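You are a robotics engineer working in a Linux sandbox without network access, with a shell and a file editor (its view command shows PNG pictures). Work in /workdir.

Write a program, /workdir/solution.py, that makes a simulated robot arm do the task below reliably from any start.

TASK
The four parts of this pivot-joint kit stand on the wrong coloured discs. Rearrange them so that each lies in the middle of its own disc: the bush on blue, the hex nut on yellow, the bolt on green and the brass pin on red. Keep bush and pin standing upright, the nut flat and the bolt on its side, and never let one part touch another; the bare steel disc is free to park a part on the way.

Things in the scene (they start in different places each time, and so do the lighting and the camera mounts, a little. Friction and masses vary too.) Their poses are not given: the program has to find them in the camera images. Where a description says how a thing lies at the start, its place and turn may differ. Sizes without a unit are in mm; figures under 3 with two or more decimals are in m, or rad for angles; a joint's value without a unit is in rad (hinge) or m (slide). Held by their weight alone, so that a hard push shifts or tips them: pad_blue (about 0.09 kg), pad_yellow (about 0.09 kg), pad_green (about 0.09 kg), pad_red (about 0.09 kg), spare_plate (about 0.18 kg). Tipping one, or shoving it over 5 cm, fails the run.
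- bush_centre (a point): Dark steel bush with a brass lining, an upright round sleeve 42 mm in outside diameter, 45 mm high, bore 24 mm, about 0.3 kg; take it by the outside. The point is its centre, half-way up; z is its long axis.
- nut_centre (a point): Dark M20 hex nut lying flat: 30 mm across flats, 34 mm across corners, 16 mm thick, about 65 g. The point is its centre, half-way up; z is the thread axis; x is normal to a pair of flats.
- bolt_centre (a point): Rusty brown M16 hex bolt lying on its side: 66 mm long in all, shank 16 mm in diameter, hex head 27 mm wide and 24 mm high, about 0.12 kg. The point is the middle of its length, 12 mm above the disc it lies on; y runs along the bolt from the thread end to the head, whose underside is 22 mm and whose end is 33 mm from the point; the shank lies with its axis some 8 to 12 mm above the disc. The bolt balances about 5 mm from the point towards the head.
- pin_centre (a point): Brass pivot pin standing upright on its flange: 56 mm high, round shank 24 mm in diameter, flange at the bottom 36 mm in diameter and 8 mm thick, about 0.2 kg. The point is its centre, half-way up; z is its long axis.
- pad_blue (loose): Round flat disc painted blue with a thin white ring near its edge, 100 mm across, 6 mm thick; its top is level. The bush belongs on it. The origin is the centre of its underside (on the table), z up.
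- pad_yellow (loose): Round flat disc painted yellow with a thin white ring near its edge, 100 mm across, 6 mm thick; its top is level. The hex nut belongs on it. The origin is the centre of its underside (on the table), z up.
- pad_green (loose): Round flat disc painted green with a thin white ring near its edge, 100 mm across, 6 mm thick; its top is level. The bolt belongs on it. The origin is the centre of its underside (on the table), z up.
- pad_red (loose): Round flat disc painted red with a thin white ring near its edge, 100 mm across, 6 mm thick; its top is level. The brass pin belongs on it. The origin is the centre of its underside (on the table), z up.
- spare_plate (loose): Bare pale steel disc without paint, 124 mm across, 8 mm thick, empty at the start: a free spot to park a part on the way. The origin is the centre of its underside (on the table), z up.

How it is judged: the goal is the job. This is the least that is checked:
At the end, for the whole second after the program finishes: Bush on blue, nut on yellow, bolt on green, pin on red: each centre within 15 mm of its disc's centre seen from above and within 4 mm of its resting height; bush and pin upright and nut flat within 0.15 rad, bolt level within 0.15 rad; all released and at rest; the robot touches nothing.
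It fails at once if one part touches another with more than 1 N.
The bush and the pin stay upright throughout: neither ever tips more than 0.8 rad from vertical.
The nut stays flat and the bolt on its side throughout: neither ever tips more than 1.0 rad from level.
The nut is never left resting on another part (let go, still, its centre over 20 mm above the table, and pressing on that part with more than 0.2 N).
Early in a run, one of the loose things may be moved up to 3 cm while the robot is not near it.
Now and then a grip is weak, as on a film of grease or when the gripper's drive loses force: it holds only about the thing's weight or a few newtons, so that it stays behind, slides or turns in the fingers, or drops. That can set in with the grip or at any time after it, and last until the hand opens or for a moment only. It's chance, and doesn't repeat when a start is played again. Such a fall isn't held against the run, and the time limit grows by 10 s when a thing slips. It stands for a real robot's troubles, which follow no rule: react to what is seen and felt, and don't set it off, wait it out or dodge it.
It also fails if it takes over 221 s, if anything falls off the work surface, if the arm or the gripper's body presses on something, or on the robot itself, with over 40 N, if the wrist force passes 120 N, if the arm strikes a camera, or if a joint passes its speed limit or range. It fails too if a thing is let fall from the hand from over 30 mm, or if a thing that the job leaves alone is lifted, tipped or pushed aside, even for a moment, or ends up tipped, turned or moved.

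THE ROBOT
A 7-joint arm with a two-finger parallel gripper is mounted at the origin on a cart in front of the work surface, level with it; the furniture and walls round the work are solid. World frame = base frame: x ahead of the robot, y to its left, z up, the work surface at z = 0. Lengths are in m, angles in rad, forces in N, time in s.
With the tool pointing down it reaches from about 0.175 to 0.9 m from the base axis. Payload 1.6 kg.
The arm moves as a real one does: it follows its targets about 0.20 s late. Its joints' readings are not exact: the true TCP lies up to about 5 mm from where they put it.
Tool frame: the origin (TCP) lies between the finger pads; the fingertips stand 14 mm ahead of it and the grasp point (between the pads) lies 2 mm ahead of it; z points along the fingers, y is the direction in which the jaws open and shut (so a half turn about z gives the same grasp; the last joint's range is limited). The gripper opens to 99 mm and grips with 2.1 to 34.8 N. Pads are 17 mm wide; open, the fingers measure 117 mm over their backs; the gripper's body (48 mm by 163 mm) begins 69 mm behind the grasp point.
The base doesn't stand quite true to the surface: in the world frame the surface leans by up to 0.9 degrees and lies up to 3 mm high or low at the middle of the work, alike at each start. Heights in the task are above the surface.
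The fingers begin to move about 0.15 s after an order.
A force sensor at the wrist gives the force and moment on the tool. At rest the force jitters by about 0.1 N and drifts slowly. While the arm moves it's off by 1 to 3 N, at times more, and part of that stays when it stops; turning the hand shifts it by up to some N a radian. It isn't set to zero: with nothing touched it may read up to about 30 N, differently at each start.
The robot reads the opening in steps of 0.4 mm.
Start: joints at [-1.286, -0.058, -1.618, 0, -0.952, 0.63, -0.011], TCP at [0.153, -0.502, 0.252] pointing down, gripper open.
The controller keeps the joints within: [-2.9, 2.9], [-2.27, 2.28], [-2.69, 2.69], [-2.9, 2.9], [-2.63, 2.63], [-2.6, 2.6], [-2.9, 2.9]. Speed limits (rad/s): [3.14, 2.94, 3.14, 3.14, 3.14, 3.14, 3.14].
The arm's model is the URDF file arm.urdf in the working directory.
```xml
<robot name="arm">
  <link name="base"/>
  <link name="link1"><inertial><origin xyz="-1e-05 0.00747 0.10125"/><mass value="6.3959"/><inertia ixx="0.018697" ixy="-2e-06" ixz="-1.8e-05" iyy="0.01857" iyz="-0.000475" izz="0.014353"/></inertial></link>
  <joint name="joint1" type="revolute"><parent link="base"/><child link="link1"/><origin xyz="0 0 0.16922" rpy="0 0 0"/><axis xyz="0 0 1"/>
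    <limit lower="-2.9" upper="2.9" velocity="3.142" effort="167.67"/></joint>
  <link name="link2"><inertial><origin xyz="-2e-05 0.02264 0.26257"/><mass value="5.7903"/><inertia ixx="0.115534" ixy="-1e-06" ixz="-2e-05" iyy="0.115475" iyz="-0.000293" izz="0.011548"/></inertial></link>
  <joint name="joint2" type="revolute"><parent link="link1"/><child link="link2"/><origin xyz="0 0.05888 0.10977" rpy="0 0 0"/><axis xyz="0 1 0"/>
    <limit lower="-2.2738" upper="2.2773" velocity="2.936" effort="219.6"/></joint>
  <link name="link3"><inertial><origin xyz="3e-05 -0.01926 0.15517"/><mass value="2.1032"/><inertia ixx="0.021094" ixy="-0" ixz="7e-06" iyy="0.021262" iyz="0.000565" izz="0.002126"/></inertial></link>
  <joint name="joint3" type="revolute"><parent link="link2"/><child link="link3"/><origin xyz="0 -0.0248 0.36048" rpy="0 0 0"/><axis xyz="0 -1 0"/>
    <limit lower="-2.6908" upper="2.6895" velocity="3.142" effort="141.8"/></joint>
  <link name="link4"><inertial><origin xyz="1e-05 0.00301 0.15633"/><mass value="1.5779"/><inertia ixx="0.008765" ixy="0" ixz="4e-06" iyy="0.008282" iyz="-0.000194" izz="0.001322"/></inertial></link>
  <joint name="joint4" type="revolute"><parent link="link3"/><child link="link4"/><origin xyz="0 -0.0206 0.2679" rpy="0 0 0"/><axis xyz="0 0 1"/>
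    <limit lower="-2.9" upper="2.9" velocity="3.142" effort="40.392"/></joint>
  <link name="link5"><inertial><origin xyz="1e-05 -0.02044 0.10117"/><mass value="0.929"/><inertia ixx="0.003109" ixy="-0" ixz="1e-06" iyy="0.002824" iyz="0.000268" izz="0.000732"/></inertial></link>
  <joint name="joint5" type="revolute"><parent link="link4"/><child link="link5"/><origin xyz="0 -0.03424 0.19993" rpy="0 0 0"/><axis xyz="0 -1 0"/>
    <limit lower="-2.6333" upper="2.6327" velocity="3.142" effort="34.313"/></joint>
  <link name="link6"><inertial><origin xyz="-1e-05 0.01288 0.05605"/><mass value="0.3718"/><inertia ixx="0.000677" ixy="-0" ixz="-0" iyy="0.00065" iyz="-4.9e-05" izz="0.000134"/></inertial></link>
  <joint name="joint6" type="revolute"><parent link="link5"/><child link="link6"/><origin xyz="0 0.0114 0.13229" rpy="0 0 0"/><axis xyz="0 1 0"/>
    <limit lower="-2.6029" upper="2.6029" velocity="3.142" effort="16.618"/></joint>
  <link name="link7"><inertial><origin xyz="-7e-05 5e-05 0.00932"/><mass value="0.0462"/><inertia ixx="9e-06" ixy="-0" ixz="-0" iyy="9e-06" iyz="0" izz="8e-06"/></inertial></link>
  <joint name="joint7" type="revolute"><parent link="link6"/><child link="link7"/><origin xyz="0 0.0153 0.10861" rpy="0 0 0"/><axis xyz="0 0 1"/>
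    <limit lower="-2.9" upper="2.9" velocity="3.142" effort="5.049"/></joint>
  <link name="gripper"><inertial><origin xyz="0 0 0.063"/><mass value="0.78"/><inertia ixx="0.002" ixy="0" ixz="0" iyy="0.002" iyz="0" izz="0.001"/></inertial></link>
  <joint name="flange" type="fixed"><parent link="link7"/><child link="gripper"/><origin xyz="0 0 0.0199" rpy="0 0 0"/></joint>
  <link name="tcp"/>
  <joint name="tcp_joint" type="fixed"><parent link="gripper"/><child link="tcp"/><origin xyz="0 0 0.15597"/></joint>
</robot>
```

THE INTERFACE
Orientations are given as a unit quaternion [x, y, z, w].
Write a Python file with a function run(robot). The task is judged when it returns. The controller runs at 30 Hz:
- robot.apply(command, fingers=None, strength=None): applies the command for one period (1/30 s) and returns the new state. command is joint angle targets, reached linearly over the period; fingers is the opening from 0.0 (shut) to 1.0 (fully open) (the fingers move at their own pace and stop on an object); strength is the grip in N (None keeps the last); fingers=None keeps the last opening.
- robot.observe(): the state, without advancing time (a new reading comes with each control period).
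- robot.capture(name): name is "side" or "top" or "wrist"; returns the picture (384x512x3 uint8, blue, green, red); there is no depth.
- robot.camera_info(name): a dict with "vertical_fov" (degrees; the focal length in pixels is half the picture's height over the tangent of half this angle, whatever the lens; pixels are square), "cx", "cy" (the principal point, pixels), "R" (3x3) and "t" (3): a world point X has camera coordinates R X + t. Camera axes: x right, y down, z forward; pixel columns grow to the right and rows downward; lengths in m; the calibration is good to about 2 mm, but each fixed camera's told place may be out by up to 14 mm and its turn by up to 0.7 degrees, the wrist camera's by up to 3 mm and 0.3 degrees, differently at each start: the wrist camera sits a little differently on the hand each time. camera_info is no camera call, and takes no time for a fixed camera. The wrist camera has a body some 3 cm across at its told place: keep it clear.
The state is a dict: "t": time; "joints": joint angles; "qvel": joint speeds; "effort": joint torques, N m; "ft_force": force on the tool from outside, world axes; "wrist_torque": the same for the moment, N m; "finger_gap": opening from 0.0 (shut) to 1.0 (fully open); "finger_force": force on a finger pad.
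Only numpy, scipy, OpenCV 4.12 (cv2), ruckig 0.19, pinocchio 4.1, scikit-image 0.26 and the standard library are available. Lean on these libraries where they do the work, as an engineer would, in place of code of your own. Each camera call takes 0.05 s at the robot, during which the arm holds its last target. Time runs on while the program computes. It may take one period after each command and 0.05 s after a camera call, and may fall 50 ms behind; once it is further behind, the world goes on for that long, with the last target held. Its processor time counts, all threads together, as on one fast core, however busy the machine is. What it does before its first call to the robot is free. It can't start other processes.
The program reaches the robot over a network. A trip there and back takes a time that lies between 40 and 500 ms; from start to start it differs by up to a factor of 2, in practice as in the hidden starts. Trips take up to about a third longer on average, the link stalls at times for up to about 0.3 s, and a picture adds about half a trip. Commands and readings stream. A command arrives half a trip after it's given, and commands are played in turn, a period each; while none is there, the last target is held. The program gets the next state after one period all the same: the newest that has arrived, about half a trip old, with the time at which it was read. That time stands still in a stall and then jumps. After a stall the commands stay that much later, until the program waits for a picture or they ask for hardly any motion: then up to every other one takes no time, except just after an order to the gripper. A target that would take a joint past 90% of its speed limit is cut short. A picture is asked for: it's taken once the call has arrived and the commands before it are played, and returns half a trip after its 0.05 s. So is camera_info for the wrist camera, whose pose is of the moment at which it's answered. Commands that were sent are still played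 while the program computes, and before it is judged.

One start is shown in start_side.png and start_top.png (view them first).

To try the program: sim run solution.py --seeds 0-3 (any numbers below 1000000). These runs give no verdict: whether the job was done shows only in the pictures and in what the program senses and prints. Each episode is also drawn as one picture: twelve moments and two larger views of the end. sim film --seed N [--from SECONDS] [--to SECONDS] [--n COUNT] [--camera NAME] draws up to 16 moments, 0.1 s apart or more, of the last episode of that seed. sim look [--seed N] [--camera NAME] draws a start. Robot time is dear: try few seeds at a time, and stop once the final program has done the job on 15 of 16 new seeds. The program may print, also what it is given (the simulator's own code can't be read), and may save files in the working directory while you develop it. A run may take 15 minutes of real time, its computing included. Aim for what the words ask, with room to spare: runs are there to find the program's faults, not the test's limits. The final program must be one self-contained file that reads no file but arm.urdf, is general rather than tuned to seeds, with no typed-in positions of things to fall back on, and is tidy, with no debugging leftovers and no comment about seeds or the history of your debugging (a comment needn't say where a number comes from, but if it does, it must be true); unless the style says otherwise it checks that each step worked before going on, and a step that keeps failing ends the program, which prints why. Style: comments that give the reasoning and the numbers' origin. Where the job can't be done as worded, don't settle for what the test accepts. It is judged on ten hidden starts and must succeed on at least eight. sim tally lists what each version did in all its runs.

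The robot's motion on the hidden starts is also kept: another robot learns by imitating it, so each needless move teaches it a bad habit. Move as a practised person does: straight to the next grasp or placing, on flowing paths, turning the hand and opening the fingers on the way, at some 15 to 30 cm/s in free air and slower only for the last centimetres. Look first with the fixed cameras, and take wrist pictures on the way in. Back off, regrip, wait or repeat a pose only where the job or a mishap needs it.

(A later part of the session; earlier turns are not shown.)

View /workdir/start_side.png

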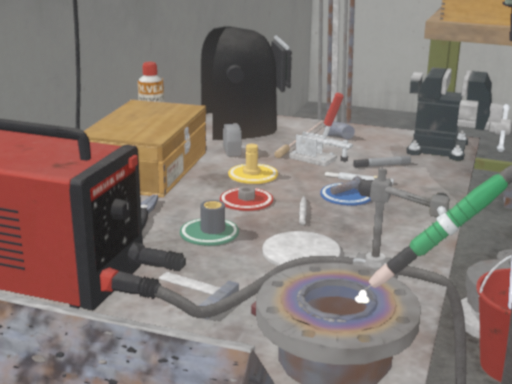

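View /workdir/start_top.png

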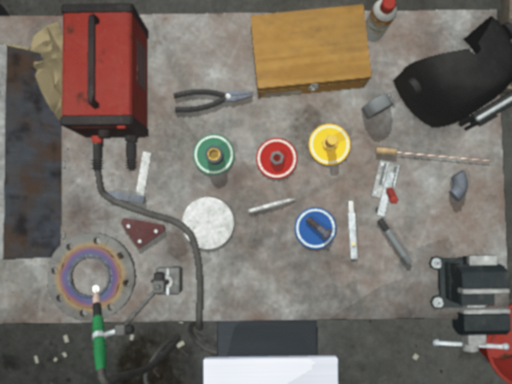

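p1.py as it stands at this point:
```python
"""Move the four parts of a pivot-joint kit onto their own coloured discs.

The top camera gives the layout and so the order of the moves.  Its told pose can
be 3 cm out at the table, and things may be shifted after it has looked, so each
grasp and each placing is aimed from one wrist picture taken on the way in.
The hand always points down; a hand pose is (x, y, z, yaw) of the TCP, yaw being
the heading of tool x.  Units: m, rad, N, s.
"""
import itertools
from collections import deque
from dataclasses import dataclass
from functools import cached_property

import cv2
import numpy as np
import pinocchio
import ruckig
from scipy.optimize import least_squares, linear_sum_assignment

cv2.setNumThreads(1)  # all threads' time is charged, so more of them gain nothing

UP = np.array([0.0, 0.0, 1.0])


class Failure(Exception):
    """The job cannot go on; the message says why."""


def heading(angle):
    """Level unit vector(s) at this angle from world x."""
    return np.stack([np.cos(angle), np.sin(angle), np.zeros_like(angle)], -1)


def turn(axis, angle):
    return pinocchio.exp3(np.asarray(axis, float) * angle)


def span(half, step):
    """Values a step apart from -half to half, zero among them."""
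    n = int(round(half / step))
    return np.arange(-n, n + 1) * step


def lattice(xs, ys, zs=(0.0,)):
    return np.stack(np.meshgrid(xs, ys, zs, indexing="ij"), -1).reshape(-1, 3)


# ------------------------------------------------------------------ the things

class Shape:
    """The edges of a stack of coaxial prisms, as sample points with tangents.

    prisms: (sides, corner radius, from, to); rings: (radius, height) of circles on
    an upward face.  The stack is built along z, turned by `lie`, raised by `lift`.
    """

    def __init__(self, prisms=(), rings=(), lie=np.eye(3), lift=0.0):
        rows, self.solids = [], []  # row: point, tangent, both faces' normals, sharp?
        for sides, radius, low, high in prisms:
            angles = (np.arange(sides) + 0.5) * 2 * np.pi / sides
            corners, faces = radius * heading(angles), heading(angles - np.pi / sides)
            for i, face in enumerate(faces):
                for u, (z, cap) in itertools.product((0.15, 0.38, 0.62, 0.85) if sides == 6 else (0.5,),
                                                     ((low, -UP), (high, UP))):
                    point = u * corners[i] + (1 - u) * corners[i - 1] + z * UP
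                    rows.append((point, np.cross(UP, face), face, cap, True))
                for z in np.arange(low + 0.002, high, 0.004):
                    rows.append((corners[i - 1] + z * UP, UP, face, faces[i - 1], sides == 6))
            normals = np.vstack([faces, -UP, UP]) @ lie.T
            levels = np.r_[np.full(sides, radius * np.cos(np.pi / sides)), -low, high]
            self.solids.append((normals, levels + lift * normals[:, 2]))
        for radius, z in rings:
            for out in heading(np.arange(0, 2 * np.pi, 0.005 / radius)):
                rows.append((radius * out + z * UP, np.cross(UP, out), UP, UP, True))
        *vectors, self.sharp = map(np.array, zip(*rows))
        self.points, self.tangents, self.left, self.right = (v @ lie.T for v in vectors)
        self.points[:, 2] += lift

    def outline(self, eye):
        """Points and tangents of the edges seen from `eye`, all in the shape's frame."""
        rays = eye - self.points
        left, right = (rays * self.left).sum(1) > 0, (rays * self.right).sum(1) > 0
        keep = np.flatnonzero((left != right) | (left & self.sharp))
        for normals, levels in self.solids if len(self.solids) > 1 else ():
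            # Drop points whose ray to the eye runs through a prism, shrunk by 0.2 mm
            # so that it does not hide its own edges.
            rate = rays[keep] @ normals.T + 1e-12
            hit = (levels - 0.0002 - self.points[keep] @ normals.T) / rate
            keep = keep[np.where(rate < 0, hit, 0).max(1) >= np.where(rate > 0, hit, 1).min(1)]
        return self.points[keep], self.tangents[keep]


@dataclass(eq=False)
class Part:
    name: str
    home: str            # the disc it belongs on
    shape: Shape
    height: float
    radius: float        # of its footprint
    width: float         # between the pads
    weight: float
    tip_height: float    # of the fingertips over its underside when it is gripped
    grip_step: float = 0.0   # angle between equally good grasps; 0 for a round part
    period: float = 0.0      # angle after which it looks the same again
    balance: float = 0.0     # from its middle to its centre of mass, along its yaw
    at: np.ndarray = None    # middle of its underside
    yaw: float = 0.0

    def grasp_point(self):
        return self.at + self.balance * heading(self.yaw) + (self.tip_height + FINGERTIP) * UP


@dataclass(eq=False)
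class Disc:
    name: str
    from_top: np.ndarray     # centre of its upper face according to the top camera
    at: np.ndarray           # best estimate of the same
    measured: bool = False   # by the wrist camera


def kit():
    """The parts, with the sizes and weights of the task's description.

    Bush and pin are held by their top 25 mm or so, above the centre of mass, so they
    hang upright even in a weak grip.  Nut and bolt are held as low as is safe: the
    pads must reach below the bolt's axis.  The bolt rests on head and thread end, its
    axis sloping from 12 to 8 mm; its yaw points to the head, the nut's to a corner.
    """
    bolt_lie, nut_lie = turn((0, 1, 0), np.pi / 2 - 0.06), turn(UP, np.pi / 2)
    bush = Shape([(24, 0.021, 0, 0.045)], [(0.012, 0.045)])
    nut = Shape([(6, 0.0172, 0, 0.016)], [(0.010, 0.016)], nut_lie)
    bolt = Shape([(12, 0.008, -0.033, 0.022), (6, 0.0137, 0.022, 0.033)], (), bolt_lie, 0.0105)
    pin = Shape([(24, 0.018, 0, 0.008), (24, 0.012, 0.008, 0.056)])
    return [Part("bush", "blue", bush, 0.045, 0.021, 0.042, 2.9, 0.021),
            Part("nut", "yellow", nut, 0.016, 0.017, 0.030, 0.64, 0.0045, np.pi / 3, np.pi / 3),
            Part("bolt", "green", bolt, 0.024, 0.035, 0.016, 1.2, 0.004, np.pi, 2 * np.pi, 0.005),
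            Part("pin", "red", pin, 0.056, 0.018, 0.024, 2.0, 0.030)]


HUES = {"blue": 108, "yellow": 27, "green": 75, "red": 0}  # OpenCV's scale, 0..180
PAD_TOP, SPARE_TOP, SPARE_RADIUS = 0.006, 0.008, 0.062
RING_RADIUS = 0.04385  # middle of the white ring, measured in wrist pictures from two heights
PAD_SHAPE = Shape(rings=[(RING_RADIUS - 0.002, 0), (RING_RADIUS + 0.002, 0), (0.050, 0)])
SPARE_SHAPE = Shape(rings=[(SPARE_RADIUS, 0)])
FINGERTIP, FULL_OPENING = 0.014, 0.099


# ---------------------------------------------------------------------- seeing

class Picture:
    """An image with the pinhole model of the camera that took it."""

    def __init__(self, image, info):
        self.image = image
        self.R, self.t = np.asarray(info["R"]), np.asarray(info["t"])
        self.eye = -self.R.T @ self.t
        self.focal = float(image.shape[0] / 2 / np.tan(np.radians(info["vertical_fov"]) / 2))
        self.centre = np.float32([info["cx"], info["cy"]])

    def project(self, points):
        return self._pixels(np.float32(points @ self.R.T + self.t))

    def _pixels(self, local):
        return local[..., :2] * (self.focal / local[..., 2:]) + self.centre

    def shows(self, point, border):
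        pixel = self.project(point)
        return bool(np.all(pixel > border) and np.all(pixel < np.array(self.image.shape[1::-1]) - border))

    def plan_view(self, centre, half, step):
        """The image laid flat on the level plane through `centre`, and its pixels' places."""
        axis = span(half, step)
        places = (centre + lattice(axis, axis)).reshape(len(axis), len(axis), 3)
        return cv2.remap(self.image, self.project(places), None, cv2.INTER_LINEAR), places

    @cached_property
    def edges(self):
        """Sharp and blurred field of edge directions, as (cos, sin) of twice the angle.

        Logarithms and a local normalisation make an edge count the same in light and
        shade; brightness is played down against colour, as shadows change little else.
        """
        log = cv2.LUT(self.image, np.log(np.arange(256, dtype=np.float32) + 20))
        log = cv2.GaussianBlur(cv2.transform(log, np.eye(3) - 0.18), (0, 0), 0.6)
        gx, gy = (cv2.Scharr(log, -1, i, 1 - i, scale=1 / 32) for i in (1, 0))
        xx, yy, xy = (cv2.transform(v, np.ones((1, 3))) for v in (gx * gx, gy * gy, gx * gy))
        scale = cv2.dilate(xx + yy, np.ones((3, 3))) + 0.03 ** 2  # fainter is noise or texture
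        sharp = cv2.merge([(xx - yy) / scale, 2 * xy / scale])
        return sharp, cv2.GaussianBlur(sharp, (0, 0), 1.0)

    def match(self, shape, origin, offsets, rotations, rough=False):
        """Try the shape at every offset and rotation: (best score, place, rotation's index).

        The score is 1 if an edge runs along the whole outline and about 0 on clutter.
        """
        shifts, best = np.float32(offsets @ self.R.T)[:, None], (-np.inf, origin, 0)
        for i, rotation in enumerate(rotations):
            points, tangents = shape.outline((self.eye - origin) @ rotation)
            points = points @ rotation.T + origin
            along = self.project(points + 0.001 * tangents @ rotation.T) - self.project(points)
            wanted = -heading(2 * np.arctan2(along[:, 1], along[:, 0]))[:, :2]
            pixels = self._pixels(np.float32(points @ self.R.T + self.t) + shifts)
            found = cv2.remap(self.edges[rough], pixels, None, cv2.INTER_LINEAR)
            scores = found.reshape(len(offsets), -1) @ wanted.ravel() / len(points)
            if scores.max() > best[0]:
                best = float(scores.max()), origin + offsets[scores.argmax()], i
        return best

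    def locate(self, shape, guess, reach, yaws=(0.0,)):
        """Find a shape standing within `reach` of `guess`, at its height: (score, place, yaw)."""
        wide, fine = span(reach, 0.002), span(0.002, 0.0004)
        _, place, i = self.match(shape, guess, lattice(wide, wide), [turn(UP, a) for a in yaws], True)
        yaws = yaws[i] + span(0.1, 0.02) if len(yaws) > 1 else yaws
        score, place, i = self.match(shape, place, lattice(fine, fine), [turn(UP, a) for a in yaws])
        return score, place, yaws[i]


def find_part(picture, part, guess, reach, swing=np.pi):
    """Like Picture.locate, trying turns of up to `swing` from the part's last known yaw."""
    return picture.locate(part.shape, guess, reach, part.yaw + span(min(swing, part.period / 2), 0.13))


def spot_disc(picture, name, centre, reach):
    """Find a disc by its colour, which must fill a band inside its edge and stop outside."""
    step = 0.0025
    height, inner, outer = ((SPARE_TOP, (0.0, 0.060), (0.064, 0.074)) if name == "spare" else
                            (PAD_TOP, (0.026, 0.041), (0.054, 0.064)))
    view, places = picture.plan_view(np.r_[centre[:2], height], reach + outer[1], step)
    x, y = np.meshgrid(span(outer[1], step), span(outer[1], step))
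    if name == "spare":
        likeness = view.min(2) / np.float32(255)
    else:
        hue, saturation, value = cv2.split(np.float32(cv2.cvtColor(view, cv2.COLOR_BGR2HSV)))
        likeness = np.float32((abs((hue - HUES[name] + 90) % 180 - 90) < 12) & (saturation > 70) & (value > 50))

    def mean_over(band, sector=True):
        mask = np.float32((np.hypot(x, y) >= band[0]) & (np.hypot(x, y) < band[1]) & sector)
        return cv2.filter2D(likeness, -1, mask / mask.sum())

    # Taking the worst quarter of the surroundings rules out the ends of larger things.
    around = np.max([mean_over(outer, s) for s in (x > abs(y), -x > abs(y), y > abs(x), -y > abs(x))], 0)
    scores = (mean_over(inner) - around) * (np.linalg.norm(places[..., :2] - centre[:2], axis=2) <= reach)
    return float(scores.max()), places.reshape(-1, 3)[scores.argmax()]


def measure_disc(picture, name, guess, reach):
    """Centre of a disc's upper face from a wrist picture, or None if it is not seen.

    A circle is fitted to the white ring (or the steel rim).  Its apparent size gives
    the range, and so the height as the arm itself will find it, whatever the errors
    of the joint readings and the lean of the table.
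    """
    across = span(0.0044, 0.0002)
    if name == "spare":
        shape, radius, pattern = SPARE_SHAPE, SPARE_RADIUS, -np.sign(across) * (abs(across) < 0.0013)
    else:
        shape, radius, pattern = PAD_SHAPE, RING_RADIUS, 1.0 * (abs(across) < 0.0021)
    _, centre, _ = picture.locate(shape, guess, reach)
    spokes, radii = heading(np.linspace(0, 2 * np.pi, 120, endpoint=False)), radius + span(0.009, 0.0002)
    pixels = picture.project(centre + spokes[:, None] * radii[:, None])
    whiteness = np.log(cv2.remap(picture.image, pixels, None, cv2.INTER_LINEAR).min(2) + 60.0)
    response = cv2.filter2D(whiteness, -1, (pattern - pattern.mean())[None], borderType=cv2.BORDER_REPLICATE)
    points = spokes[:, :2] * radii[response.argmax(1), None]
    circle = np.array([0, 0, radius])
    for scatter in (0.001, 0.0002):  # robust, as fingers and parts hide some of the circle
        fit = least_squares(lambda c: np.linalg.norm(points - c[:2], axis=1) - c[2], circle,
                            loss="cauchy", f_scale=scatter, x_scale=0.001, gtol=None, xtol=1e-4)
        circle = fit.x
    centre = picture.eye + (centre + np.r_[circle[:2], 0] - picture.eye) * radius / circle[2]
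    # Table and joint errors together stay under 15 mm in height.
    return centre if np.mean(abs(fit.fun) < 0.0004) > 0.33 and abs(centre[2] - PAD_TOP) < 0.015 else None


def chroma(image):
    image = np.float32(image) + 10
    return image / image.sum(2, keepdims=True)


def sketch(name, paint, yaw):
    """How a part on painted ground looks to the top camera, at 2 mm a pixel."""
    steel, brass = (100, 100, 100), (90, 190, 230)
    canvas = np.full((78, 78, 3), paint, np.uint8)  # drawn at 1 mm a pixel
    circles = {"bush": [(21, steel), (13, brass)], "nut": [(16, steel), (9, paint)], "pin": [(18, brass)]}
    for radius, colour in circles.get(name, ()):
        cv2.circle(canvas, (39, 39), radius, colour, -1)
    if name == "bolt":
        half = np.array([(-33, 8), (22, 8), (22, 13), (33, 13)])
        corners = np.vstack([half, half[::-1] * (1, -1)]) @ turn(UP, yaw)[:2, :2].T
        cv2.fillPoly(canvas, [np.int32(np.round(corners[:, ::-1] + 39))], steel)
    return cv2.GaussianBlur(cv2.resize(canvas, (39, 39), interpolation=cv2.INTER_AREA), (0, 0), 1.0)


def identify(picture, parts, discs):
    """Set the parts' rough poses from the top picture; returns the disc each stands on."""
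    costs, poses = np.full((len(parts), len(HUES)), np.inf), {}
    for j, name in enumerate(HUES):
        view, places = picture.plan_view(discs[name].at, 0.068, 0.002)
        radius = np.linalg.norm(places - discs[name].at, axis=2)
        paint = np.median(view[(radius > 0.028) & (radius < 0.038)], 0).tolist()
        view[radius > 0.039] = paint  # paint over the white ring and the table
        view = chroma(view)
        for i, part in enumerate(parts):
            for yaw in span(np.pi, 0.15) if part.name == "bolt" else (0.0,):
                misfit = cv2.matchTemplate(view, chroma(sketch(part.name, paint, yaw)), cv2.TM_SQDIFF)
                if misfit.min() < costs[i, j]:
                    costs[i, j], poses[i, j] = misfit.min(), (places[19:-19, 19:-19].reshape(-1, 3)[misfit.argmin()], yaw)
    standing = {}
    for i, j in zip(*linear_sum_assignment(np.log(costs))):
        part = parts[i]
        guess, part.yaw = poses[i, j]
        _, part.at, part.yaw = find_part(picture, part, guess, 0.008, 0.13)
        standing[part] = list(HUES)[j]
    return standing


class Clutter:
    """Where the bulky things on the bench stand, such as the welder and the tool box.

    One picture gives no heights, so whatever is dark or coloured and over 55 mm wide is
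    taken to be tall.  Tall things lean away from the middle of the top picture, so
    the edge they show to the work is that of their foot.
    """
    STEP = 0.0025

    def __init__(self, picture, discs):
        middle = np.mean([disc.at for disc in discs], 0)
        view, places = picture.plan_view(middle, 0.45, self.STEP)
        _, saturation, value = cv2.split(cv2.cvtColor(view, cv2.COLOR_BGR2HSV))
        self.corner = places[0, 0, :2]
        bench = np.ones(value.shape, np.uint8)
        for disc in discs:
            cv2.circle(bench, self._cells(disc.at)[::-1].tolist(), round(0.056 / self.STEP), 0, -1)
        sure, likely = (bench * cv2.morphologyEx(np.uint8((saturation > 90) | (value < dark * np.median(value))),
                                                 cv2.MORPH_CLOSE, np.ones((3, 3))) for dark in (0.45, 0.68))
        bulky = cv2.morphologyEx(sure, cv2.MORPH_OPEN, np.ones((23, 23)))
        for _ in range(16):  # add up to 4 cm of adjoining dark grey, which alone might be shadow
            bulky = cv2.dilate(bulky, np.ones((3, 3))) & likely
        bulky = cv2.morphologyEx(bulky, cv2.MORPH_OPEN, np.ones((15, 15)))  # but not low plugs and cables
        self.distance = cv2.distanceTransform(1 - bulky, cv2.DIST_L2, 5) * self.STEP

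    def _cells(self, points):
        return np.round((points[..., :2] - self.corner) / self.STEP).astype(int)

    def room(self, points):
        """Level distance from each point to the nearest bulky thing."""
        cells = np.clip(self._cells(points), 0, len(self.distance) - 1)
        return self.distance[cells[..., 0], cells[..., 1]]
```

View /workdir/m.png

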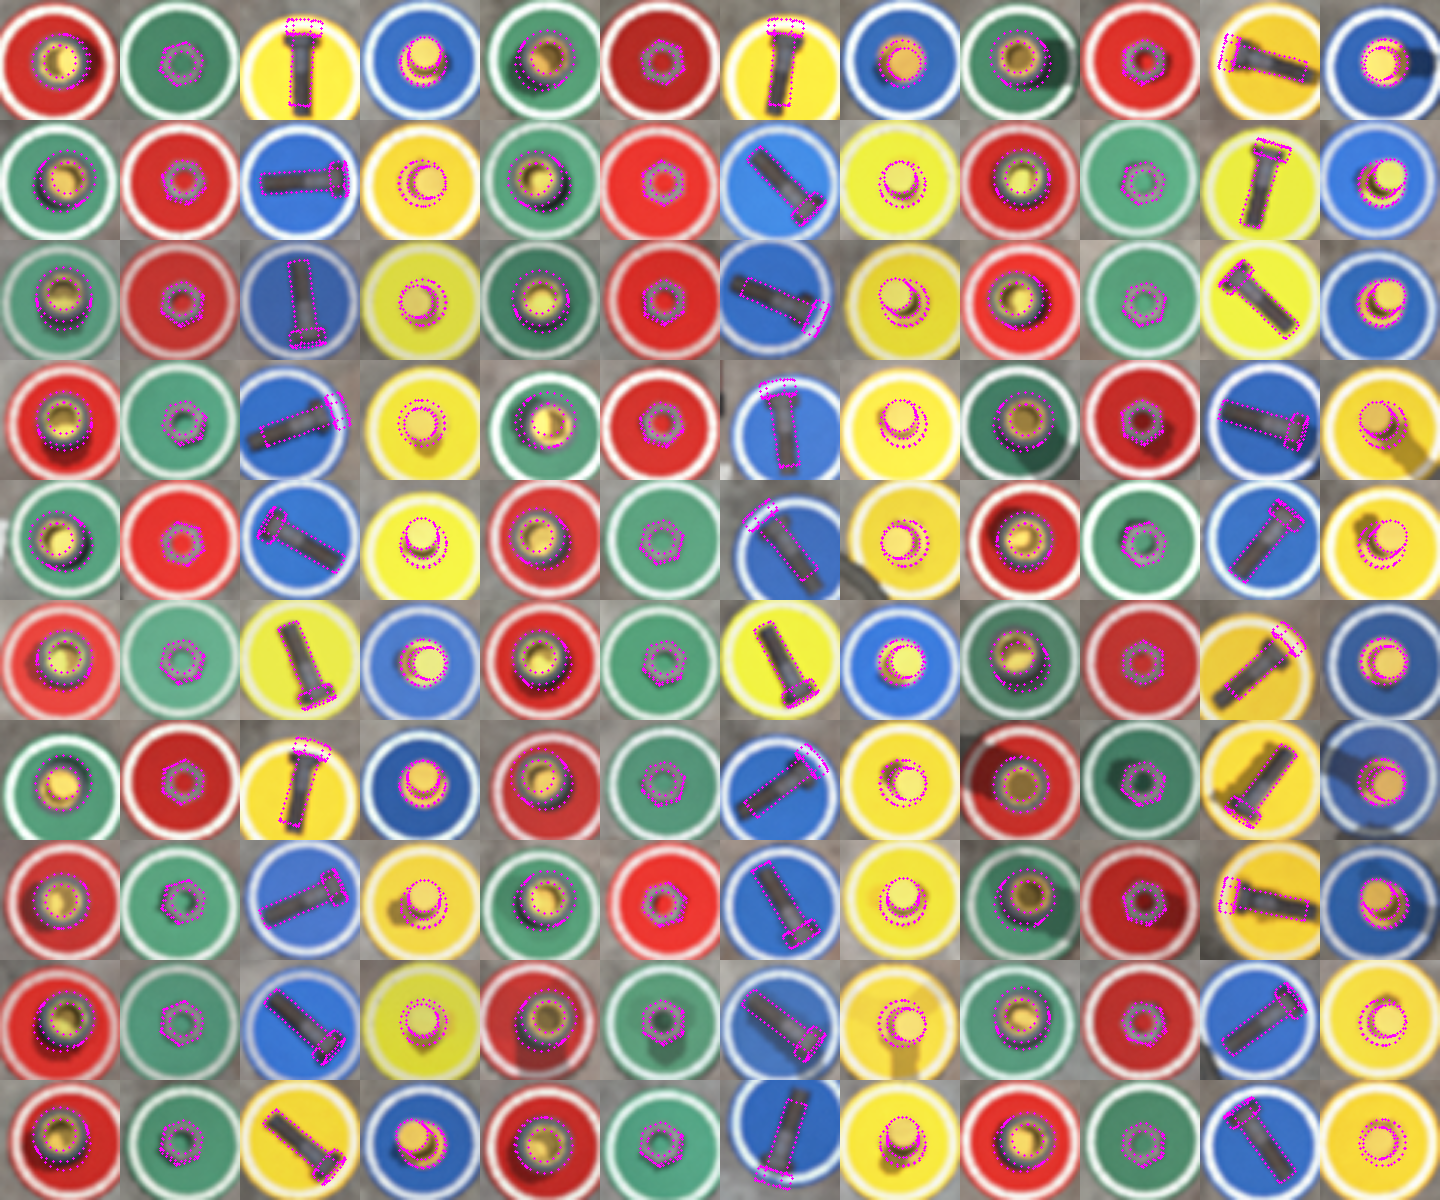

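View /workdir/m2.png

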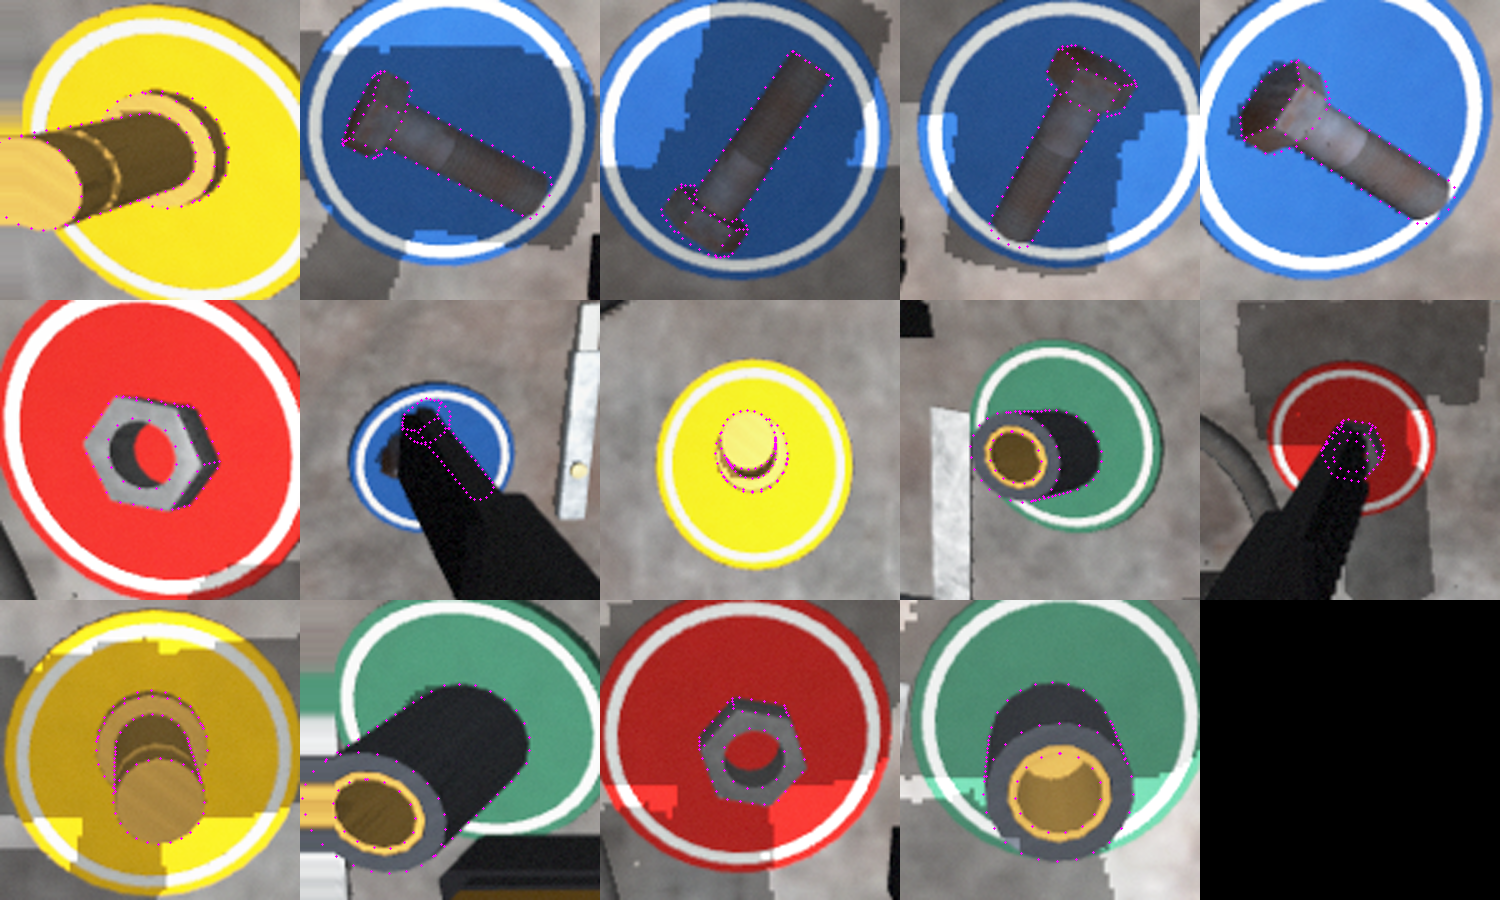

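```bash
cd /workdir; python - <<'E'
s=open('p1.py').read()
def rep(a,b):
    global s
    assert s.count(a)==1,a
    s=s.replace(a,b)
rep('''itertools.product((0.15, 0.38, 0.62, 0.85) if sides == 6 else (0.5,),''','''itertools.product((0.2, 0.5, 0.8) if sides == 6 else (0.5,),''')
rep('''np.arange(low + 0.002, high, 0.004)''','''np.arange(low + 0.002, high - 0.001, 0.003)''')
rep('''    step = 0.0025
    height, inner, outer = ((SPARE_TOP, (0.0, 0.060), (0.064, 0.074)) if name == "spare" else
                            (PAD_TOP, (0.026, 0.041), (0.054, 0.064)))''','''    step = 0.004
    shape, height, inner, outer = ((SPARE_SHAPE, SPARE_TOP, (0.0, 0.060), (0.065, 0.076)) if name == "spare" else
                                   (PAD_SHAPE, PAD_TOP, (0.026, 0.041), (0.054, 0.064)))''')
rep('''    return float(scores.max()), places.reshape(-1, 3)[scores.argmax()]''','''    return float(scores.max()), picture.locate(shape, places.reshape(-1, 3)[scores.argmax()], step / 2)[1]''')
rep('''span(np.pi, 0.15) if''','''np.arange(24) * np.pi / 12 if''')
rep('''        guess, part.yaw = poses[i, j]
        _, part.at, part.yaw = find_part(picture, part, guess, 0.008, 0.13)
''','''        part.at, part.yaw = poses[i, j]
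        part.yaw = find_part(picture, part, part.at, 0.004, 0.13 if part.name == "bolt" else np.pi)[2]
''')
open('p1.py','w').write(s)
E
cat > p2.py <<'E'


# ---------------------------------------------------------------------- moving

PERIOD = 1 / 30
LAG = 7  # periods: the arm follows 0.2 s late, and one more to be still
# Limits of speed, acceleration and jerk.  The low jerk makes each last centimetre slow.
FREE, LADEN, LANDING = (0.28, 0.7, 3.0), (0.22, 0.55, 2.2), (0.07, 0.2, 0.6)
VERTICAL, TURNING = (0.20, 0.6, 2.2), (1.5, 3.5, 14.0)
GRIP = 30.0   # N: ten times the heaviest part's weight, and steel comes to no harm
BUMP = 15.0   # N: well above the sensor's errors in motion, well below the 40 N allowed


class Mishap(Exception):
    """A step went wrong in a way that is worth another try."""


def ramp(distance, limits):
    """Share of a rest-to-rest move that is done after each period."""
    if abs(distance) < 1e-5:
        return np.ones(1)
    request, motion = ruckig.InputParameter(1), ruckig.Trajectory(1)
    request.current_position, request.target_position = [0.0], [abs(distance)]
    request.max_velocity, request.max_acceleration, request.max_jerk = ([x] for x in limits)
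    ruckig.Ruckig(1).calculate(request, motion)
    times = np.linspace(0, motion.duration, int(motion.duration / PERIOD) + 2)[1:]
    return np.array([motion.at_time(t)[0][0] for t in times]) / abs(distance)


def bowed(start, goal, bow, share):
    """Level positions on a line from start to goal that is bowed to the left by `bow`."""
    chord, share = goal[:2] - start[:2], share[:, None]
    left = np.array([-chord[1], chord[0]]) / max(np.linalg.norm(chord), 1e-9)
    return start[:2] + share * chord + 4 * share * (1 - share) * bow * left


def arc(start, goal, top=0.0, leave=0.0, enter=0.0, bow=0.0, across=FREE, down=VERTICAL):
    """Hand poses of one flowing move, made of a rise, a crossing and a descent that overlap.

    The crossing and the turn of the hand begin as the rise passes height `leave` and
    are over when the descent passes height `enter`.
    """
    top = max(top, start[2], goal[2])
    rise, sink = ramp(top - start[2], VERTICAL), ramp(top - goal[2], down)
    length = np.hypot(np.linalg.norm(goal[:2] - start[:2]), 2.3 * bow)  # near enough for a parabola
    cross = max(ramp(length, across), ramp(goal[3] - start[3], TURNING), key=len)
    cross_at = int(np.sum(start[2] + rise * (top - start[2]) < leave))
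    sink_lead = int(np.sum(top - sink * (top - goal[2]) > enter))
    sink_at = max(len(rise) - 1, cross_at + len(cross) - sink_lead)
    count = max(sink_at + len(sink), cross_at + len(cross))
    rise, cross, sink = (np.r_[np.zeros(at), share, np.ones(count - at - len(share))]
                         for share, at in ((rise, 0), (cross, cross_at), (sink, sink_at)))
    return np.c_[bowed(start, goal, bow, cross),
                 start[2] + rise * (top - start[2]) - sink * (top - goal[2]),
                 start[3] + cross * (goal[3] - start[3])]


class Arm:
    """Streams hand poses to the robot and keeps its latest readings."""

    # Joints 2, 3, 5 and 6 all pitch in one plane, one more than needed: 6 stays as it is.
    MOVING = [0, 1, 2, 3, 4, 6]

    def __init__(self, robot):
        self.robot = robot
        self.model = pinocchio.buildModelFromUrdf("arm.urdf")
        self.data, self.frame = self.model.createData(), self.model.getFrameId("tcp")
        self.state = robot.observe()
        self.forces = deque([np.array(self.state["ft_force"])], maxlen=LAG)
        self.joints, self.opening = np.array(self.state["joints"]), FULL_OPENING
        tool = self.tool(self.joints)
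        self.pose = np.r_[tool.translation, np.arctan2(tool.rotation[1, 0], tool.rotation[0, 0])]
        # Asking for the wrist camera's pose costs a network trip, so ask once and keep its mount.
        self.lens = robot.camera_info("wrist")
        self.mount = (pinocchio.SE3(np.array(self.lens["R"]), np.array(self.lens["t"])) * tool).inverse()

    def tool(self, joints):
        pinocchio.framesForwardKinematics(self.model, self.data, np.asarray(joints))
        return self.data.oMf[self.frame].copy()

    @property
    def reported(self):
        """Where the TCP was at the latest reading, which trails the commands."""
        return self.tool(self.state["joints"]).translation.copy()

    @property
    def gap(self):
        return self.state["finger_gap"] * FULL_OPENING

    def force(self, readings=LAG):
        return np.mean(list(self.forces)[-readings:], 0)

    def step(self, pose):
        """Command a pose for one period.  It is near the last, so two Newton steps suffice."""
        wanted = turn(UP, pose[3]) @ np.diag([1.0, -1.0, -1.0])
        for _ in range(2):
            tool = self.tool(self.joints)
            error = np.r_[pose[:3] - tool.translation, pinocchio.log3(wanted @ tool.rotation.T)]
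            jacobian = pinocchio.computeFrameJacobian(self.model, self.data, self.joints, self.frame,
                                                      pinocchio.LOCAL_WORLD_ALIGNED)
            self.joints[self.MOVING] += np.linalg.solve(jacobian[:, self.MOVING], error)
        if np.linalg.norm(error[:3]) > 0.002 or np.any(abs(self.joints) > self.model.upperPositionLimit - 0.02):
            raise Failure(f"the hand cannot reach {pose.round(3)}")
        self.pose = pose.copy()
        self.state = self.robot.apply(self.joints.copy(), fingers=self.opening / FULL_OPENING, strength=GRIP)
        self.forces.append(np.array(self.state["ft_force"]))

    def wait(self, periods, until=lambda: False):
        """Hold still for so many periods or until the condition holds; says whether it does."""
        for _ in range(periods):
            if until():
                return True
            self.step(self.pose)
        return until()

    def follow(self, path, opening=None, abort=lambda: False):
        """Play a path, easing the fingers to `opening` on the way.  False if aborted."""
        rest, first = self.force(), self.opening
        for i, pose in enumerate(path):
            if opening is not None:  # narrow them only late, when clear of the part just left
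                window = (0.0, 0.5) if opening > first else (0.6, 0.9)
                self.opening = np.interp((i + 1) / len(path), window, (first, opening))
            self.step(pose)
            if i < LAG:  # these readings are still from before the move
                rest = self.force(3)
            elif np.linalg.norm(self.force(2) - rest) > BUMP:
                # The commands have run on past the contact: take them back to just before it.
                hit = np.linalg.norm(path[:i, :3] - self.reported, axis=1).argmin()
                for back in path[max(hit - 2, 0):i][::-1]:
                    self.step(back)
                raise Mishap("the hand bumped into something")
            if abort():
                for k in i + np.cumsum(np.linspace(1, 0, 10)):  # brake along the path in 1/3 s
                    self.step(np.array([np.interp(k, np.arange(len(path)), column) for column in path.T]))
                return False
        return True

    def move_fingers(self, opening, speed):
        steps = int(abs(opening - self.opening) / (speed * PERIOD)) + 2
        for self.opening in np.linspace(self.opening, opening, steps)[1:]:
            self.step(self.pose)

    def look(self, camera="wrist"):
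        if camera != "wrist":
            return Picture(self.robot.capture(camera), self.robot.camera_info(camera))
        self.wait(LAG - 1)  # the arm catches up, so the commanded pose is the picture's pose
        view = (self.tool(self.joints) * self.mount).inverse()
        return Picture(self.robot.capture(camera), {**self.lens, "R": view.rotation, "t": view.translation})


# --------------------------------------------------------------------- the job

HOVER = 0.105       # TCP height of the empty hand: its tips clear a pin on a disc by 25 mm
LIFT = 0.038        # low, in case of a drop, yet the tips clear a part that stays behind
PLAY = 0.013        # between each pad and the part when the hand is open round it
SEEN = 0.38         # outline score: parts in plain view gave 0.45 and more, wrong fits 0.35 at most
CENTRED = 0.008     # about half the 15 mm allowed; a part further out is placed again
TRIES = 4
# Outline of the gripper's body and of the wrist camera seen from above, in tool x and y.
HAND = np.vstack([lattice((-0.024, 0.024), span(0.082, 0.0205)), lattice((-0.09,), (-0.02, 0.02))])


class Job:
    def __init__(self, robot):
        self.parts = kit()
        self.arm = Arm(robot)
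        top = self.arm.look("top")
        middle = top.eye - top.R[2] * top.eye[2] / top.R[2, 2]  # where its axis meets the table
        self.discs = {}
        for name in (*HUES, "spare"):
            score, at = spot_disc(top, name, middle, 0.42)
            if score < (0.15 if name == "spare" else 0.4):  # half of what a disc in plain view scores
                raise Failure(f"the top camera does not show the {name} disc")
            self.discs[name] = Disc(name, at, at)
        self.on = identify(top, self.parts, self.discs)  # part -> disc's name; None once dropped
        self.clutter = Clutter(top, self.discs.values())
        self.top_error = np.zeros(3)

    def run(self):
        for part, name in self.best_order():
            self.transfer(part, self.discs[name])
        for _ in range(TRIES):
            self.arm.follow(arc(self.arm.pose, np.r_[self.arm.pose[:2], HOVER, self.arm.pose[3]]))
            doubtful = self.unconfirmed()
            if not any([self.transfer(part, self.discs[part.home]) for part in doubtful]):
                return
        raise Failure("the parts do not stay in the middle of their discs")

    # --- planning

    def best_order(self):
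        """The (part, disc) moves with the least travel, parking only when no home is free."""
        def orders(on):
            astray = [p for p in self.parts if on[p] != p.home]
            if not astray:
                yield []
            moves = [(p, p.home) for p in astray if p.home not in on.values()] or [(p, "spare") for p in astray]
            for part, name in moves:
                for rest in orders({**on, part: name}):
                    yield [(part, name)] + rest

        def cost(order):
            on, here, total = dict(self.on), self.arm.pose[:3], 0.0
            for part, name in order:
                source, target = self.discs[on[part]].at, self.discs[name].at
                total += np.linalg.norm(source - here) + np.linalg.norm(target - source)
                total += 0.3 * (part.height > 2 * part.radius)  # rather handle twice what cannot topple
                on[part], here = name, target
            return total

        return min(orders(self.on), key=cost)

    def turning_cost(self, start, goal, first, last):
        """Cost, in rad, of going from start to goal while the yaw goes from `first` to `last`."""
        first, last = np.broadcast_arrays(first, last)
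        share = np.linspace(0.2, 1, 5)
        yaws = (first[..., None] + (last - first)[..., None] * share)[..., None]
        outline = HAND[:, :1] * heading(yaws) + HAND[:, 1:2] * heading(yaws - np.pi / 2)
        places = outline[..., :2] + bowed(start, goal, 0.0, share)[:, None] - self.top_error[:2]
        cramped = np.maximum(0, 0.035 - self.clutter.room(places).min((-1, -2)))
        wrist = abs(np.pi + np.arctan2(goal[1], goal[0]) - last)  # joint 7, whose range ends at 2.9
        return abs(last - first) + 150 * cramped + 0.1 * wrist ** 2 + 100 * (wrist > 2.65)

    def best_yaws(self, part, disc):
        """Yaws for grasping and for placing: the least turning that keeps clear of the clutter."""
        now, source = self.arm.pose, part.grasp_point()
        step = part.grip_step or np.pi / 12
        nearest = part.yaw + step * round((now[3] - part.yaw) / step) if part.grip_step else now[3]
        grasps = nearest + span(np.pi, step)
        placings = grasps[:, None] + span(np.pi / 2, np.pi / 12)
        cost = self.turning_cost(now, source, now[3], grasps) + self.finger_cost(part, grasps)
        # Turning with the part counts a little more, so that the empty hand does it.
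        cost = cost[:, None] + 1.1 * self.turning_cost(source, disc.at, grasps[:, None], placings)
        i, j = np.unravel_index(cost.argmin(), cost.shape)
        return grasps[i], placings[i, j]

    @staticmethod
    def fingertips(part, yaw):
        reach = (part.width / 2 + PLAY + 0.005) * heading(yaw + np.pi / 2)
        return np.array([part.grasp_point() + reach, part.grasp_point() - reach])

    def finger_cost(self, part, yaws):
        """Cost of grasps that bring a finger near another part, or onto the rim of a disc.

        Both happen only to a part that was dropped.
        """
        def overlap(centre, radius):
            distance = np.linalg.norm((self.fingertips(part, yaws) - centre)[..., :2], axis=-1).min(0)
            return np.maximum(0, radius - distance)

        return (sum(500 * overlap(p.at, p.radius + 0.018) for p in self.parts if p is not part)
                + sum(100 * overlap(d.at, d.radius + 0.008) for d in self.discs.values()
                      if d.at[2] > part.at[2] + part.tip_height - 0.001))

    def best_route(self, part, goal):
        """Bow and lift of the carry: low and round the other parts, so that a drop hits none.

        Only where there is no way round does it go over them.
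        """
        others = [p for p in self.parts if p is not part]
        field = cv2.convexHull(np.float32([1000 * disc.at[:2] for disc in self.discs.values()]))
        own = max(part.radius, part.width / 2 + 0.018)  # with the fingers
        for bow in sorted(span(0.08, 0.01), key=abs):
            route = bowed(self.arm.pose, goal, bow, np.linspace(0, 1, 21))
            clear = all(np.linalg.norm(route - p.at[:2], axis=1).min() > own + p.radius + 0.018 for p in others)
            # Tools and cables lie all round the discs, so stay among them.
            if clear and (bow == 0 or cv2.pointPolygonTest(field, (1000 * route[10]).tolist(), True) > -30):
                return bow, LIFT
        return 0.0, LIFT + max(p.height for p in others)

    # --- looking

    def measure(self, picture, disc):
        """Update a disc from a wrist picture, and with it all that only the top camera has seen."""
        # Search as far as it may have been shifted, plus the top camera's error at first.
        at = measure_disc(picture, disc.name, disc.at, 0.04 if disc.measured else 0.064)
        if at is None:
            return False
        before = {name: d.at for name, d in self.discs.items()}
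        disc.at, disc.measured = at, True
        self.top_error = np.median([d.at - d.from_top for d in self.discs.values() if d.measured], 0)
        for other in self.discs.values():
            if not other.measured:
                other.at = other.from_top + self.top_error
        for part, name in self.on.items():
            if name:
                part.at = part.at + self.discs[name].at - before[name]
        return True

    def nearest_disc(self, point):
        return min(self.discs.values(), key=lambda d: apart(d.at, point) - d.radius)

    def ground(self, point, margin=0.0):
        """The point let down onto the disc within `margin` of it, or else onto the table."""
        disc = self.nearest_disc(point)
        return np.r_[point[:2], disc.at[2] - disc.thickness * (apart(disc.at, point) > disc.radius + margin)]

    def sight(self, picture, part):
        """Update a part from a wrist picture: on its disc if it is there, else further afield."""
        disc = self.discs.get(self.on[part]) or self.nearest_disc(part.at)
        score = 0.0
        if self.measure(picture, disc) and self.on[part]:
            score, at, yaw = find_part(picture, part, disc.at, 0.04, 0.55)
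        if score < SEEN:
            _, at, yaw = find_part(picture, part, np.r_[part.at[:2], disc.at[2] - 0.003], 0.07)
            score, at, yaw = find_part(picture, part, self.ground(at), 0.006)
        print("DBG sight", part.name, round(score, 2), (at - disc.at).round(4), round(yaw, 2), disc.name, disc.at.round(4), (disc.at-disc.from_top).round(4))
        if score < SEEN:
            raise Mishap("it is not to be seen, or has fallen over")
        part.at, part.yaw = at, yaw

    def unconfirmed(self):
        """The parts that no camera shows in the middle of their discs from where the arm is."""
        doubtful = list(self.parts)
        for camera in ("wrist", "top", "side"):
            picture = self.arm.look(camera)
            for part in [p for p in doubtful if picture.shows(p.at, 20)]:
                disc = self.discs[part.home]
                if camera == "wrist":
                    visible, centre = self.measure(picture, disc), disc.at
                    contrast = 0
                else:  # disc and part share the camera's error, so their offset is true
                    contrast, centre = spot_disc(picture, disc.name, disc.at, 0.08)
                    visible = contrast > 0.4
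                score, at, _ = find_part(picture, part, centre, 0.036, 0.13)
                print("DBG confirm", camera, part.name, visible, round(contrast, 2), round(score, 2), (at - centre).round(4))
                if visible and score > SEEN and apart(at, centre) < CENTRED:
                    print(f"{part.name} is {1000 * apart(at, centre):.1f} mm from the middle of {disc.name} ({camera} camera)")
                    doubtful.remove(part)
            if not doubtful:
                break
        return doubtful

    # --- handling

    def transfer(self, part, disc):
        """Bring a part to the middle of a disc.  False if it turns out to be there already."""
        for _ in range(TRIES):
            try:
                blocked = self.holding(part)  # still in the hand after a mishap
                if not blocked:
                    self.approach(part, disc)
                    if apart(part.at, disc.at) < CENTRED:
                        self.on[part] = disc.name
                        return False
                    self.grasp(part, disc)
                self.carry(part, disc, blocked)
                self.set_down(part, disc)
                print(f"{part.name} set on {disc.name} at {self.arm.state['t']:.1f} s")
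                return True
            except Mishap as mishap:
                print(f"{part.name} at {self.arm.state['t']:.1f} s: {mishap}")
        raise Failure(f"{TRIES} tries did not bring the {part.name} to the {disc.name} disc")

    def holding(self, part):
        return self.arm.opening == 0 and self.arm.gap > part.width - 0.006

    def approach(self, part, disc):
        """Go over the part, turning and opening on the way, and look at it."""
        arm = self.arm
        goal = np.r_[part.grasp_point()[:2], HOVER, self.best_yaws(part, disc)[0]]
        leave = max([p.at[2] + p.height + FINGERTIP for p in self.parts if apart(p.at, arm.pose) < 0.09], default=0)
        arm.follow(arc(arm.pose, goal, leave=leave), opening=max(part.width + 2 * PLAY, 0.055))
        self.sight(arm.look(), part)

    def grasp(self, part, disc):
        arm = self.arm
        yaw, self.placing_yaw = self.best_yaws(part, disc)
        goal = np.r_[part.grasp_point(), yaw]
        goal[2] = max(goal[2], *(self.ground(tip, 0.006)[2] + 0.003 + FINGERTIP for tip in self.fingertips(part, yaw)))
        arm.follow(arc(arm.pose, goal, enter=part.at[2] + part.height + FINGERTIP), opening=part.width + 2 * PLAY)
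        arm.move_fingers(part.width - 0.004, 0.1)  # gently, as one pad touches first
        arm.opening = 0.0
        firm = arm.wait(45, lambda: arm.state["finger_force"] > 0.6 * GRIP)
        print("DBG grasp", round(arm.state["t"], 1), firm, round(arm.gap, 4), arm.state["finger_force"], goal.round(3))
        if not firm or abs(arm.gap - part.width) > 0.004:
            felt = f"{arm.state['finger_force']:.0f} N at {1000 * arm.gap:.0f} mm"
            self.release(part)
            raise Mishap(f"the grip is not right ({felt})")
        self.hang = goal[2] - part.at[2]  # from the TCP down to the part's underside

    def lost(self, part, where):
        self.on[part], part.at = None, self.ground(where)
        return Mishap("it slipped from the fingers")

    def carry(self, part, disc, high):
        """Lift the part and bring it to 25 mm over the disc, feeling all the while that it is held."""
        arm = self.arm
        goal = np.r_[disc.at + self.hang * UP, self.placing_yaw]
        bow, lift = self.best_route(part, goal)
        base = goal[2]
        goal[2] += 0.025 + 0.04 * high
        last_held = arm.reported

        def gone():
            nonlocal last_held
            last_held = arm.reported
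            return not self.holding(part)

        top = base + lift + 0.04 * high
        if not arm.follow(arc(arm.pose, goal, top, leave=top - 0.014, bow=bow, across=LADEN), abort=gone):
            raise self.lost(part, last_held)

    def set_down(self, part, disc):
        arm = self.arm
        picture = arm.look()
        if not self.holding(part):
            raise self.lost(part, arm.pose)
        before = disc.at
        if not self.measure(picture, disc):
            raise Mishap(f"the {disc.name} disc is not to be seen")
        yaw = arm.pose[3] + self.yaw_in_hand
        expected = arm.pose[:3] - self.hang * UP - part.balance * heading(yaw)
        x, y = heading(arm.pose[3]), heading(arm.pose[3] + np.pi / 2)
        frame = np.array([x, y, UP])
        s, at, i = picture.match(part.shape, expected, lattice(span(0.006, 0.0005), span(0.004, 0.0005), span(0.006, 0.001)) @ frame, [turn(UP, yaw)])
        print("DBG inhand", round(s, 2), (frame @ (at - expected)).round(4), disc.name, (disc.at - before).round(4))
        goal = np.r_[disc.at + part.balance * heading(yaw) + self.hang * UP, arm.pose[3]]
        path = arc(arm.pose, goal, enter=goal[2] + 0.005, down=LANDING)
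        arm.follow(path[:LAG])
        laden = arm.force()[2]

        def touching():
            return arm.force(3)[2] - laden > part.weight + 1.0

        arm.follow(path[LAG:])
        arm.wait(30, lambda: touching() or arm.reported[2] < goal[2] + 0.0002)
        for _ in range(50):
            if touching():
                break
            arm.step(arm.pose - [0, 0, 0.003 * PERIOD, 0])
        print("DBG touch", round(arm.state["t"], 2), touching(), round(1000 * (arm.reported[2] - goal[2]), 2), round(1000 * (arm.pose[2] - goal[2]), 2))
        self.release(part)
        self.on[part], part.at, part.yaw = disc.name, disc.at, yaw

    def release(self, part):
        """Open just enough to leave.  The fingers answer sooner than the arm, so it may follow at once."""
        self.arm.opening = min(self.arm.gap, part.width)
        self.arm.move_fingers(part.width + 2 * PLAY, 0.1)


def run(robot):
    try:
        Job(robot).run()
        print("Done: each part is in the middle of its own disc.")
    except (Failure, Mishap) as reason:
        print(f"Stopped: {reason}.")
E
python - <<'E'
s=open('p1.py').read()+open('p2.py').read()
def rep(a,b):
    global s
    assert s.count(a)==1,a
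    s=s.replace(a,b)
rep('''def lattice(''','''def apart(a, b):
    """Distance seen from above."""
    return float(np.linalg.norm(a[:2] - b[:2]))


def lattice(''')
rep('''    measured: bool = False   # by the wrist camera
''','''    measured: bool = False   # by the wrist camera

    def __post_init__(self):
        self.radius, self.thickness = (SPARE_RADIUS, SPARE_TOP) if self.name == "spare" else (PAD_RADIUS, PAD_TOP)
''')
rep('PAD_TOP, SPARE_TOP, SPARE_RADIUS = 0.006, 0.008, 0.062','PAD_TOP, PAD_RADIUS, SPARE_TOP, SPARE_RADIUS = 0.006, 0.050, 0.008, 0.062')
rep('(0.050, 0)])','(PAD_RADIUS, 0)])')
rep('''down to the part's underside
''','''down to the part's underside
        self.yaw_in_hand = part.yaw - yaw
''')
open('solution.py','w').write(s)
E
cat > hook.py <<'E'


# ---- development harness
import pickle as _pk, os as _os
_run=run; _REC=dict(pics=[],log=[])
_pi=Picture.__init__
def _pinit(self,image,info):
    _pi(self,image,info); _REC['pics'].append((len(_REC['log']),image,{k:np.array(v) for k,v in info.items()}))
Picture.__init__=_pinit
_st=Arm.step
def _step(self,pose):
    _st(self,pose); s=self.state
    _REC['log'].append(np.r_[s['t'],pose,self.opening,self.reported,s['ft_force'],self.gap,s['finger_force'],self.joints,s['wrist_torque']])
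Arm.step=_step
def run(robot):
    tag=_os.urandom(3).hex(); print('rec',tag)
    try: _run(robot)
    finally:
        _REC['log']=np.array(_REC['log']); _pk.dump(_REC,open(f'd/rec_{tag}.pkl','wb'))
E
cat > go.sh <<'E'
#!/bin/bash
# runs solution.py with the recorder appended; recordings land in d/s<seed>.pkl
cat solution.py hook.py $2 > dev.py
sim run dev.py --seeds $1 | tee d/last.txt
awk '/^seed .*:/{if($2~/:$/){s=$2;sub(":","",s)}} /^ *rec /{print "d/rec_"$2".pkl d/s"s".pkl"}' d/last.txt | while read a b; do mv -f $a $b; done
cat d/last.txt >> d/all.txt
E
chmod +x go.sh; ./go.sh 0
```

```text
seed 0: ran (66.61 s, 0.25 s of it while the program computed)
  peaks (forces smoothed over 0.04 s; joint_speed as a share of its limit): {'wrist_N': 11.32, 'joint_speed': 0.45}
  printed:
    rec 68ffdb
    DBG sight nut 0.62 [-0.0016 -0.002   0.    ] -0.48 green [ 0.4945 -0.0631  0.0023] [-0.0082  0.0015 -0.0037]
    DBG grasp 6.3 True 0.0294 30.01779738930054 [ 0.493 -0.065  0.021  1.614]
    DBG inhand 0.47 [ 0.0005  0.0015 -0.001 ] spare [0.0047 0.0019 0.0028]
    DBG touch 12.04 True -1.54 -3.4
    nut set on spare at 12.3 s
    DBG sight bolt 0.57 [0.0012 0.     0.    ] 0.04 yellow [0.6628 0.1924 0.0044] [-0.0139  0.0011 -0.0016]
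    DBG grasp 17.3 True 0.0153 30.11595904827118 [0.669 0.193 0.022 3.182]
    DBG inhand 0.51 [ 0.001   0.0015 -0.002 ] green [-0.0014 -0.0054  0.0016]
    DBG touch 23.3 True -0.67 -2.5
    bolt set on green at 23.6 s
    DBG sight nut 0.48 [ 0.0012 -0.0024  0.    ] -0.48 spare [ 0.6322 -0.1633  0.0056] [-0.0041  0.0005 -0.0024]
    DBG grasp 28.1 True 0.0294 30.040895763086155 [ 0.633 -0.166  0.024  3.709]
    DBG inhand 0.48 [ 0.0015  0.0015 -0.001 ] yellow [0.003  0.0002 0.0012]
    DBG touch 33.17 True 2.66 -0.0
    nut set on yellow at 33.4 s
    DBG sight pin 0.61 [-0.0024  0.0004  0.    ] 0.0 blue [ 0.6903 -0.0053  0.0042] [-0.0043 -0.0006 -0.0018]
    DBG grasp 37.7 True 0.0236 30.001702308654785 [ 0.688 -0.005  0.048  3.971]
    DBG inhand 0.59 [-0.0005  0.0015  0.    ] spare [ 0.0006 -0.0007  0.0006]
    DBG touch 43.02 True -0.13 -2.3
    pin set on spare at 43.3 s
    DBG sight bush 0.66 [ 0.0028 -0.0064  0.    ] 0.0 red [0.4803 0.1289 0.0041] [-0.0076 -0.0024 -0.0019]
    DBG grasp 48.2 True 0.0416 30.04920333623886 [0.483 0.123 0.039 4.232]
    DBG inhand 0.65 [ 0.0015  0.0015 -0.001 ] blue [0.0037 0.0023 0.0007]
    DBG touch 53.09 True 0.84 0.0
    bush set on blue at 53.4 s
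    DBG sight pin 0.61 [ 0.0024 -0.0004  0.    ] 0.26 spare [ 0.6341 -0.1631  0.0071] [-0.0022  0.0007 -0.0009]
    DBG grasp 57.7 True 0.0236 29.998874366283417 [ 0.636 -0.164  0.051  5.28 ]
    DBG inhand 0.61 [ 0.      0.0015 -0.002 ] red [0.0024 0.0004 0.0001]
    DBG touch 62.54 True 1.03 0.0
    pin set on red at 62.8 s
    DBG confirm wrist nut True 0 0.45 [0.0036 0.0012 0.    ]
    nut is 3.8 mm from the middle of yellow (wrist camera)
    DBG confirm wrist bolt False 0 0.06 [-0.0184  0.0356  0.    ]
    DBG confirm wrist pin True 0 0.64 [0.0008 0.0024 0.    ]
    pin is 2.5 mm from the middle of red (wrist camera)
    DBG confirm top bush True 0.9 0.69 [ 0.006  -0.0036  0.    ]
    bush is 7.0 mm from the middle of blue (top camera)
    DBG confirm top bolt True 0.69 0.45 [-0.0016 -0.0048  0.    ]
    bolt is 5.1 mm from the middle of green (top camera)
    Done: each part is in the middle of its own disc.
seed 0 drawn, picture: /workdir/pics/film_3_0.png
1 run
```

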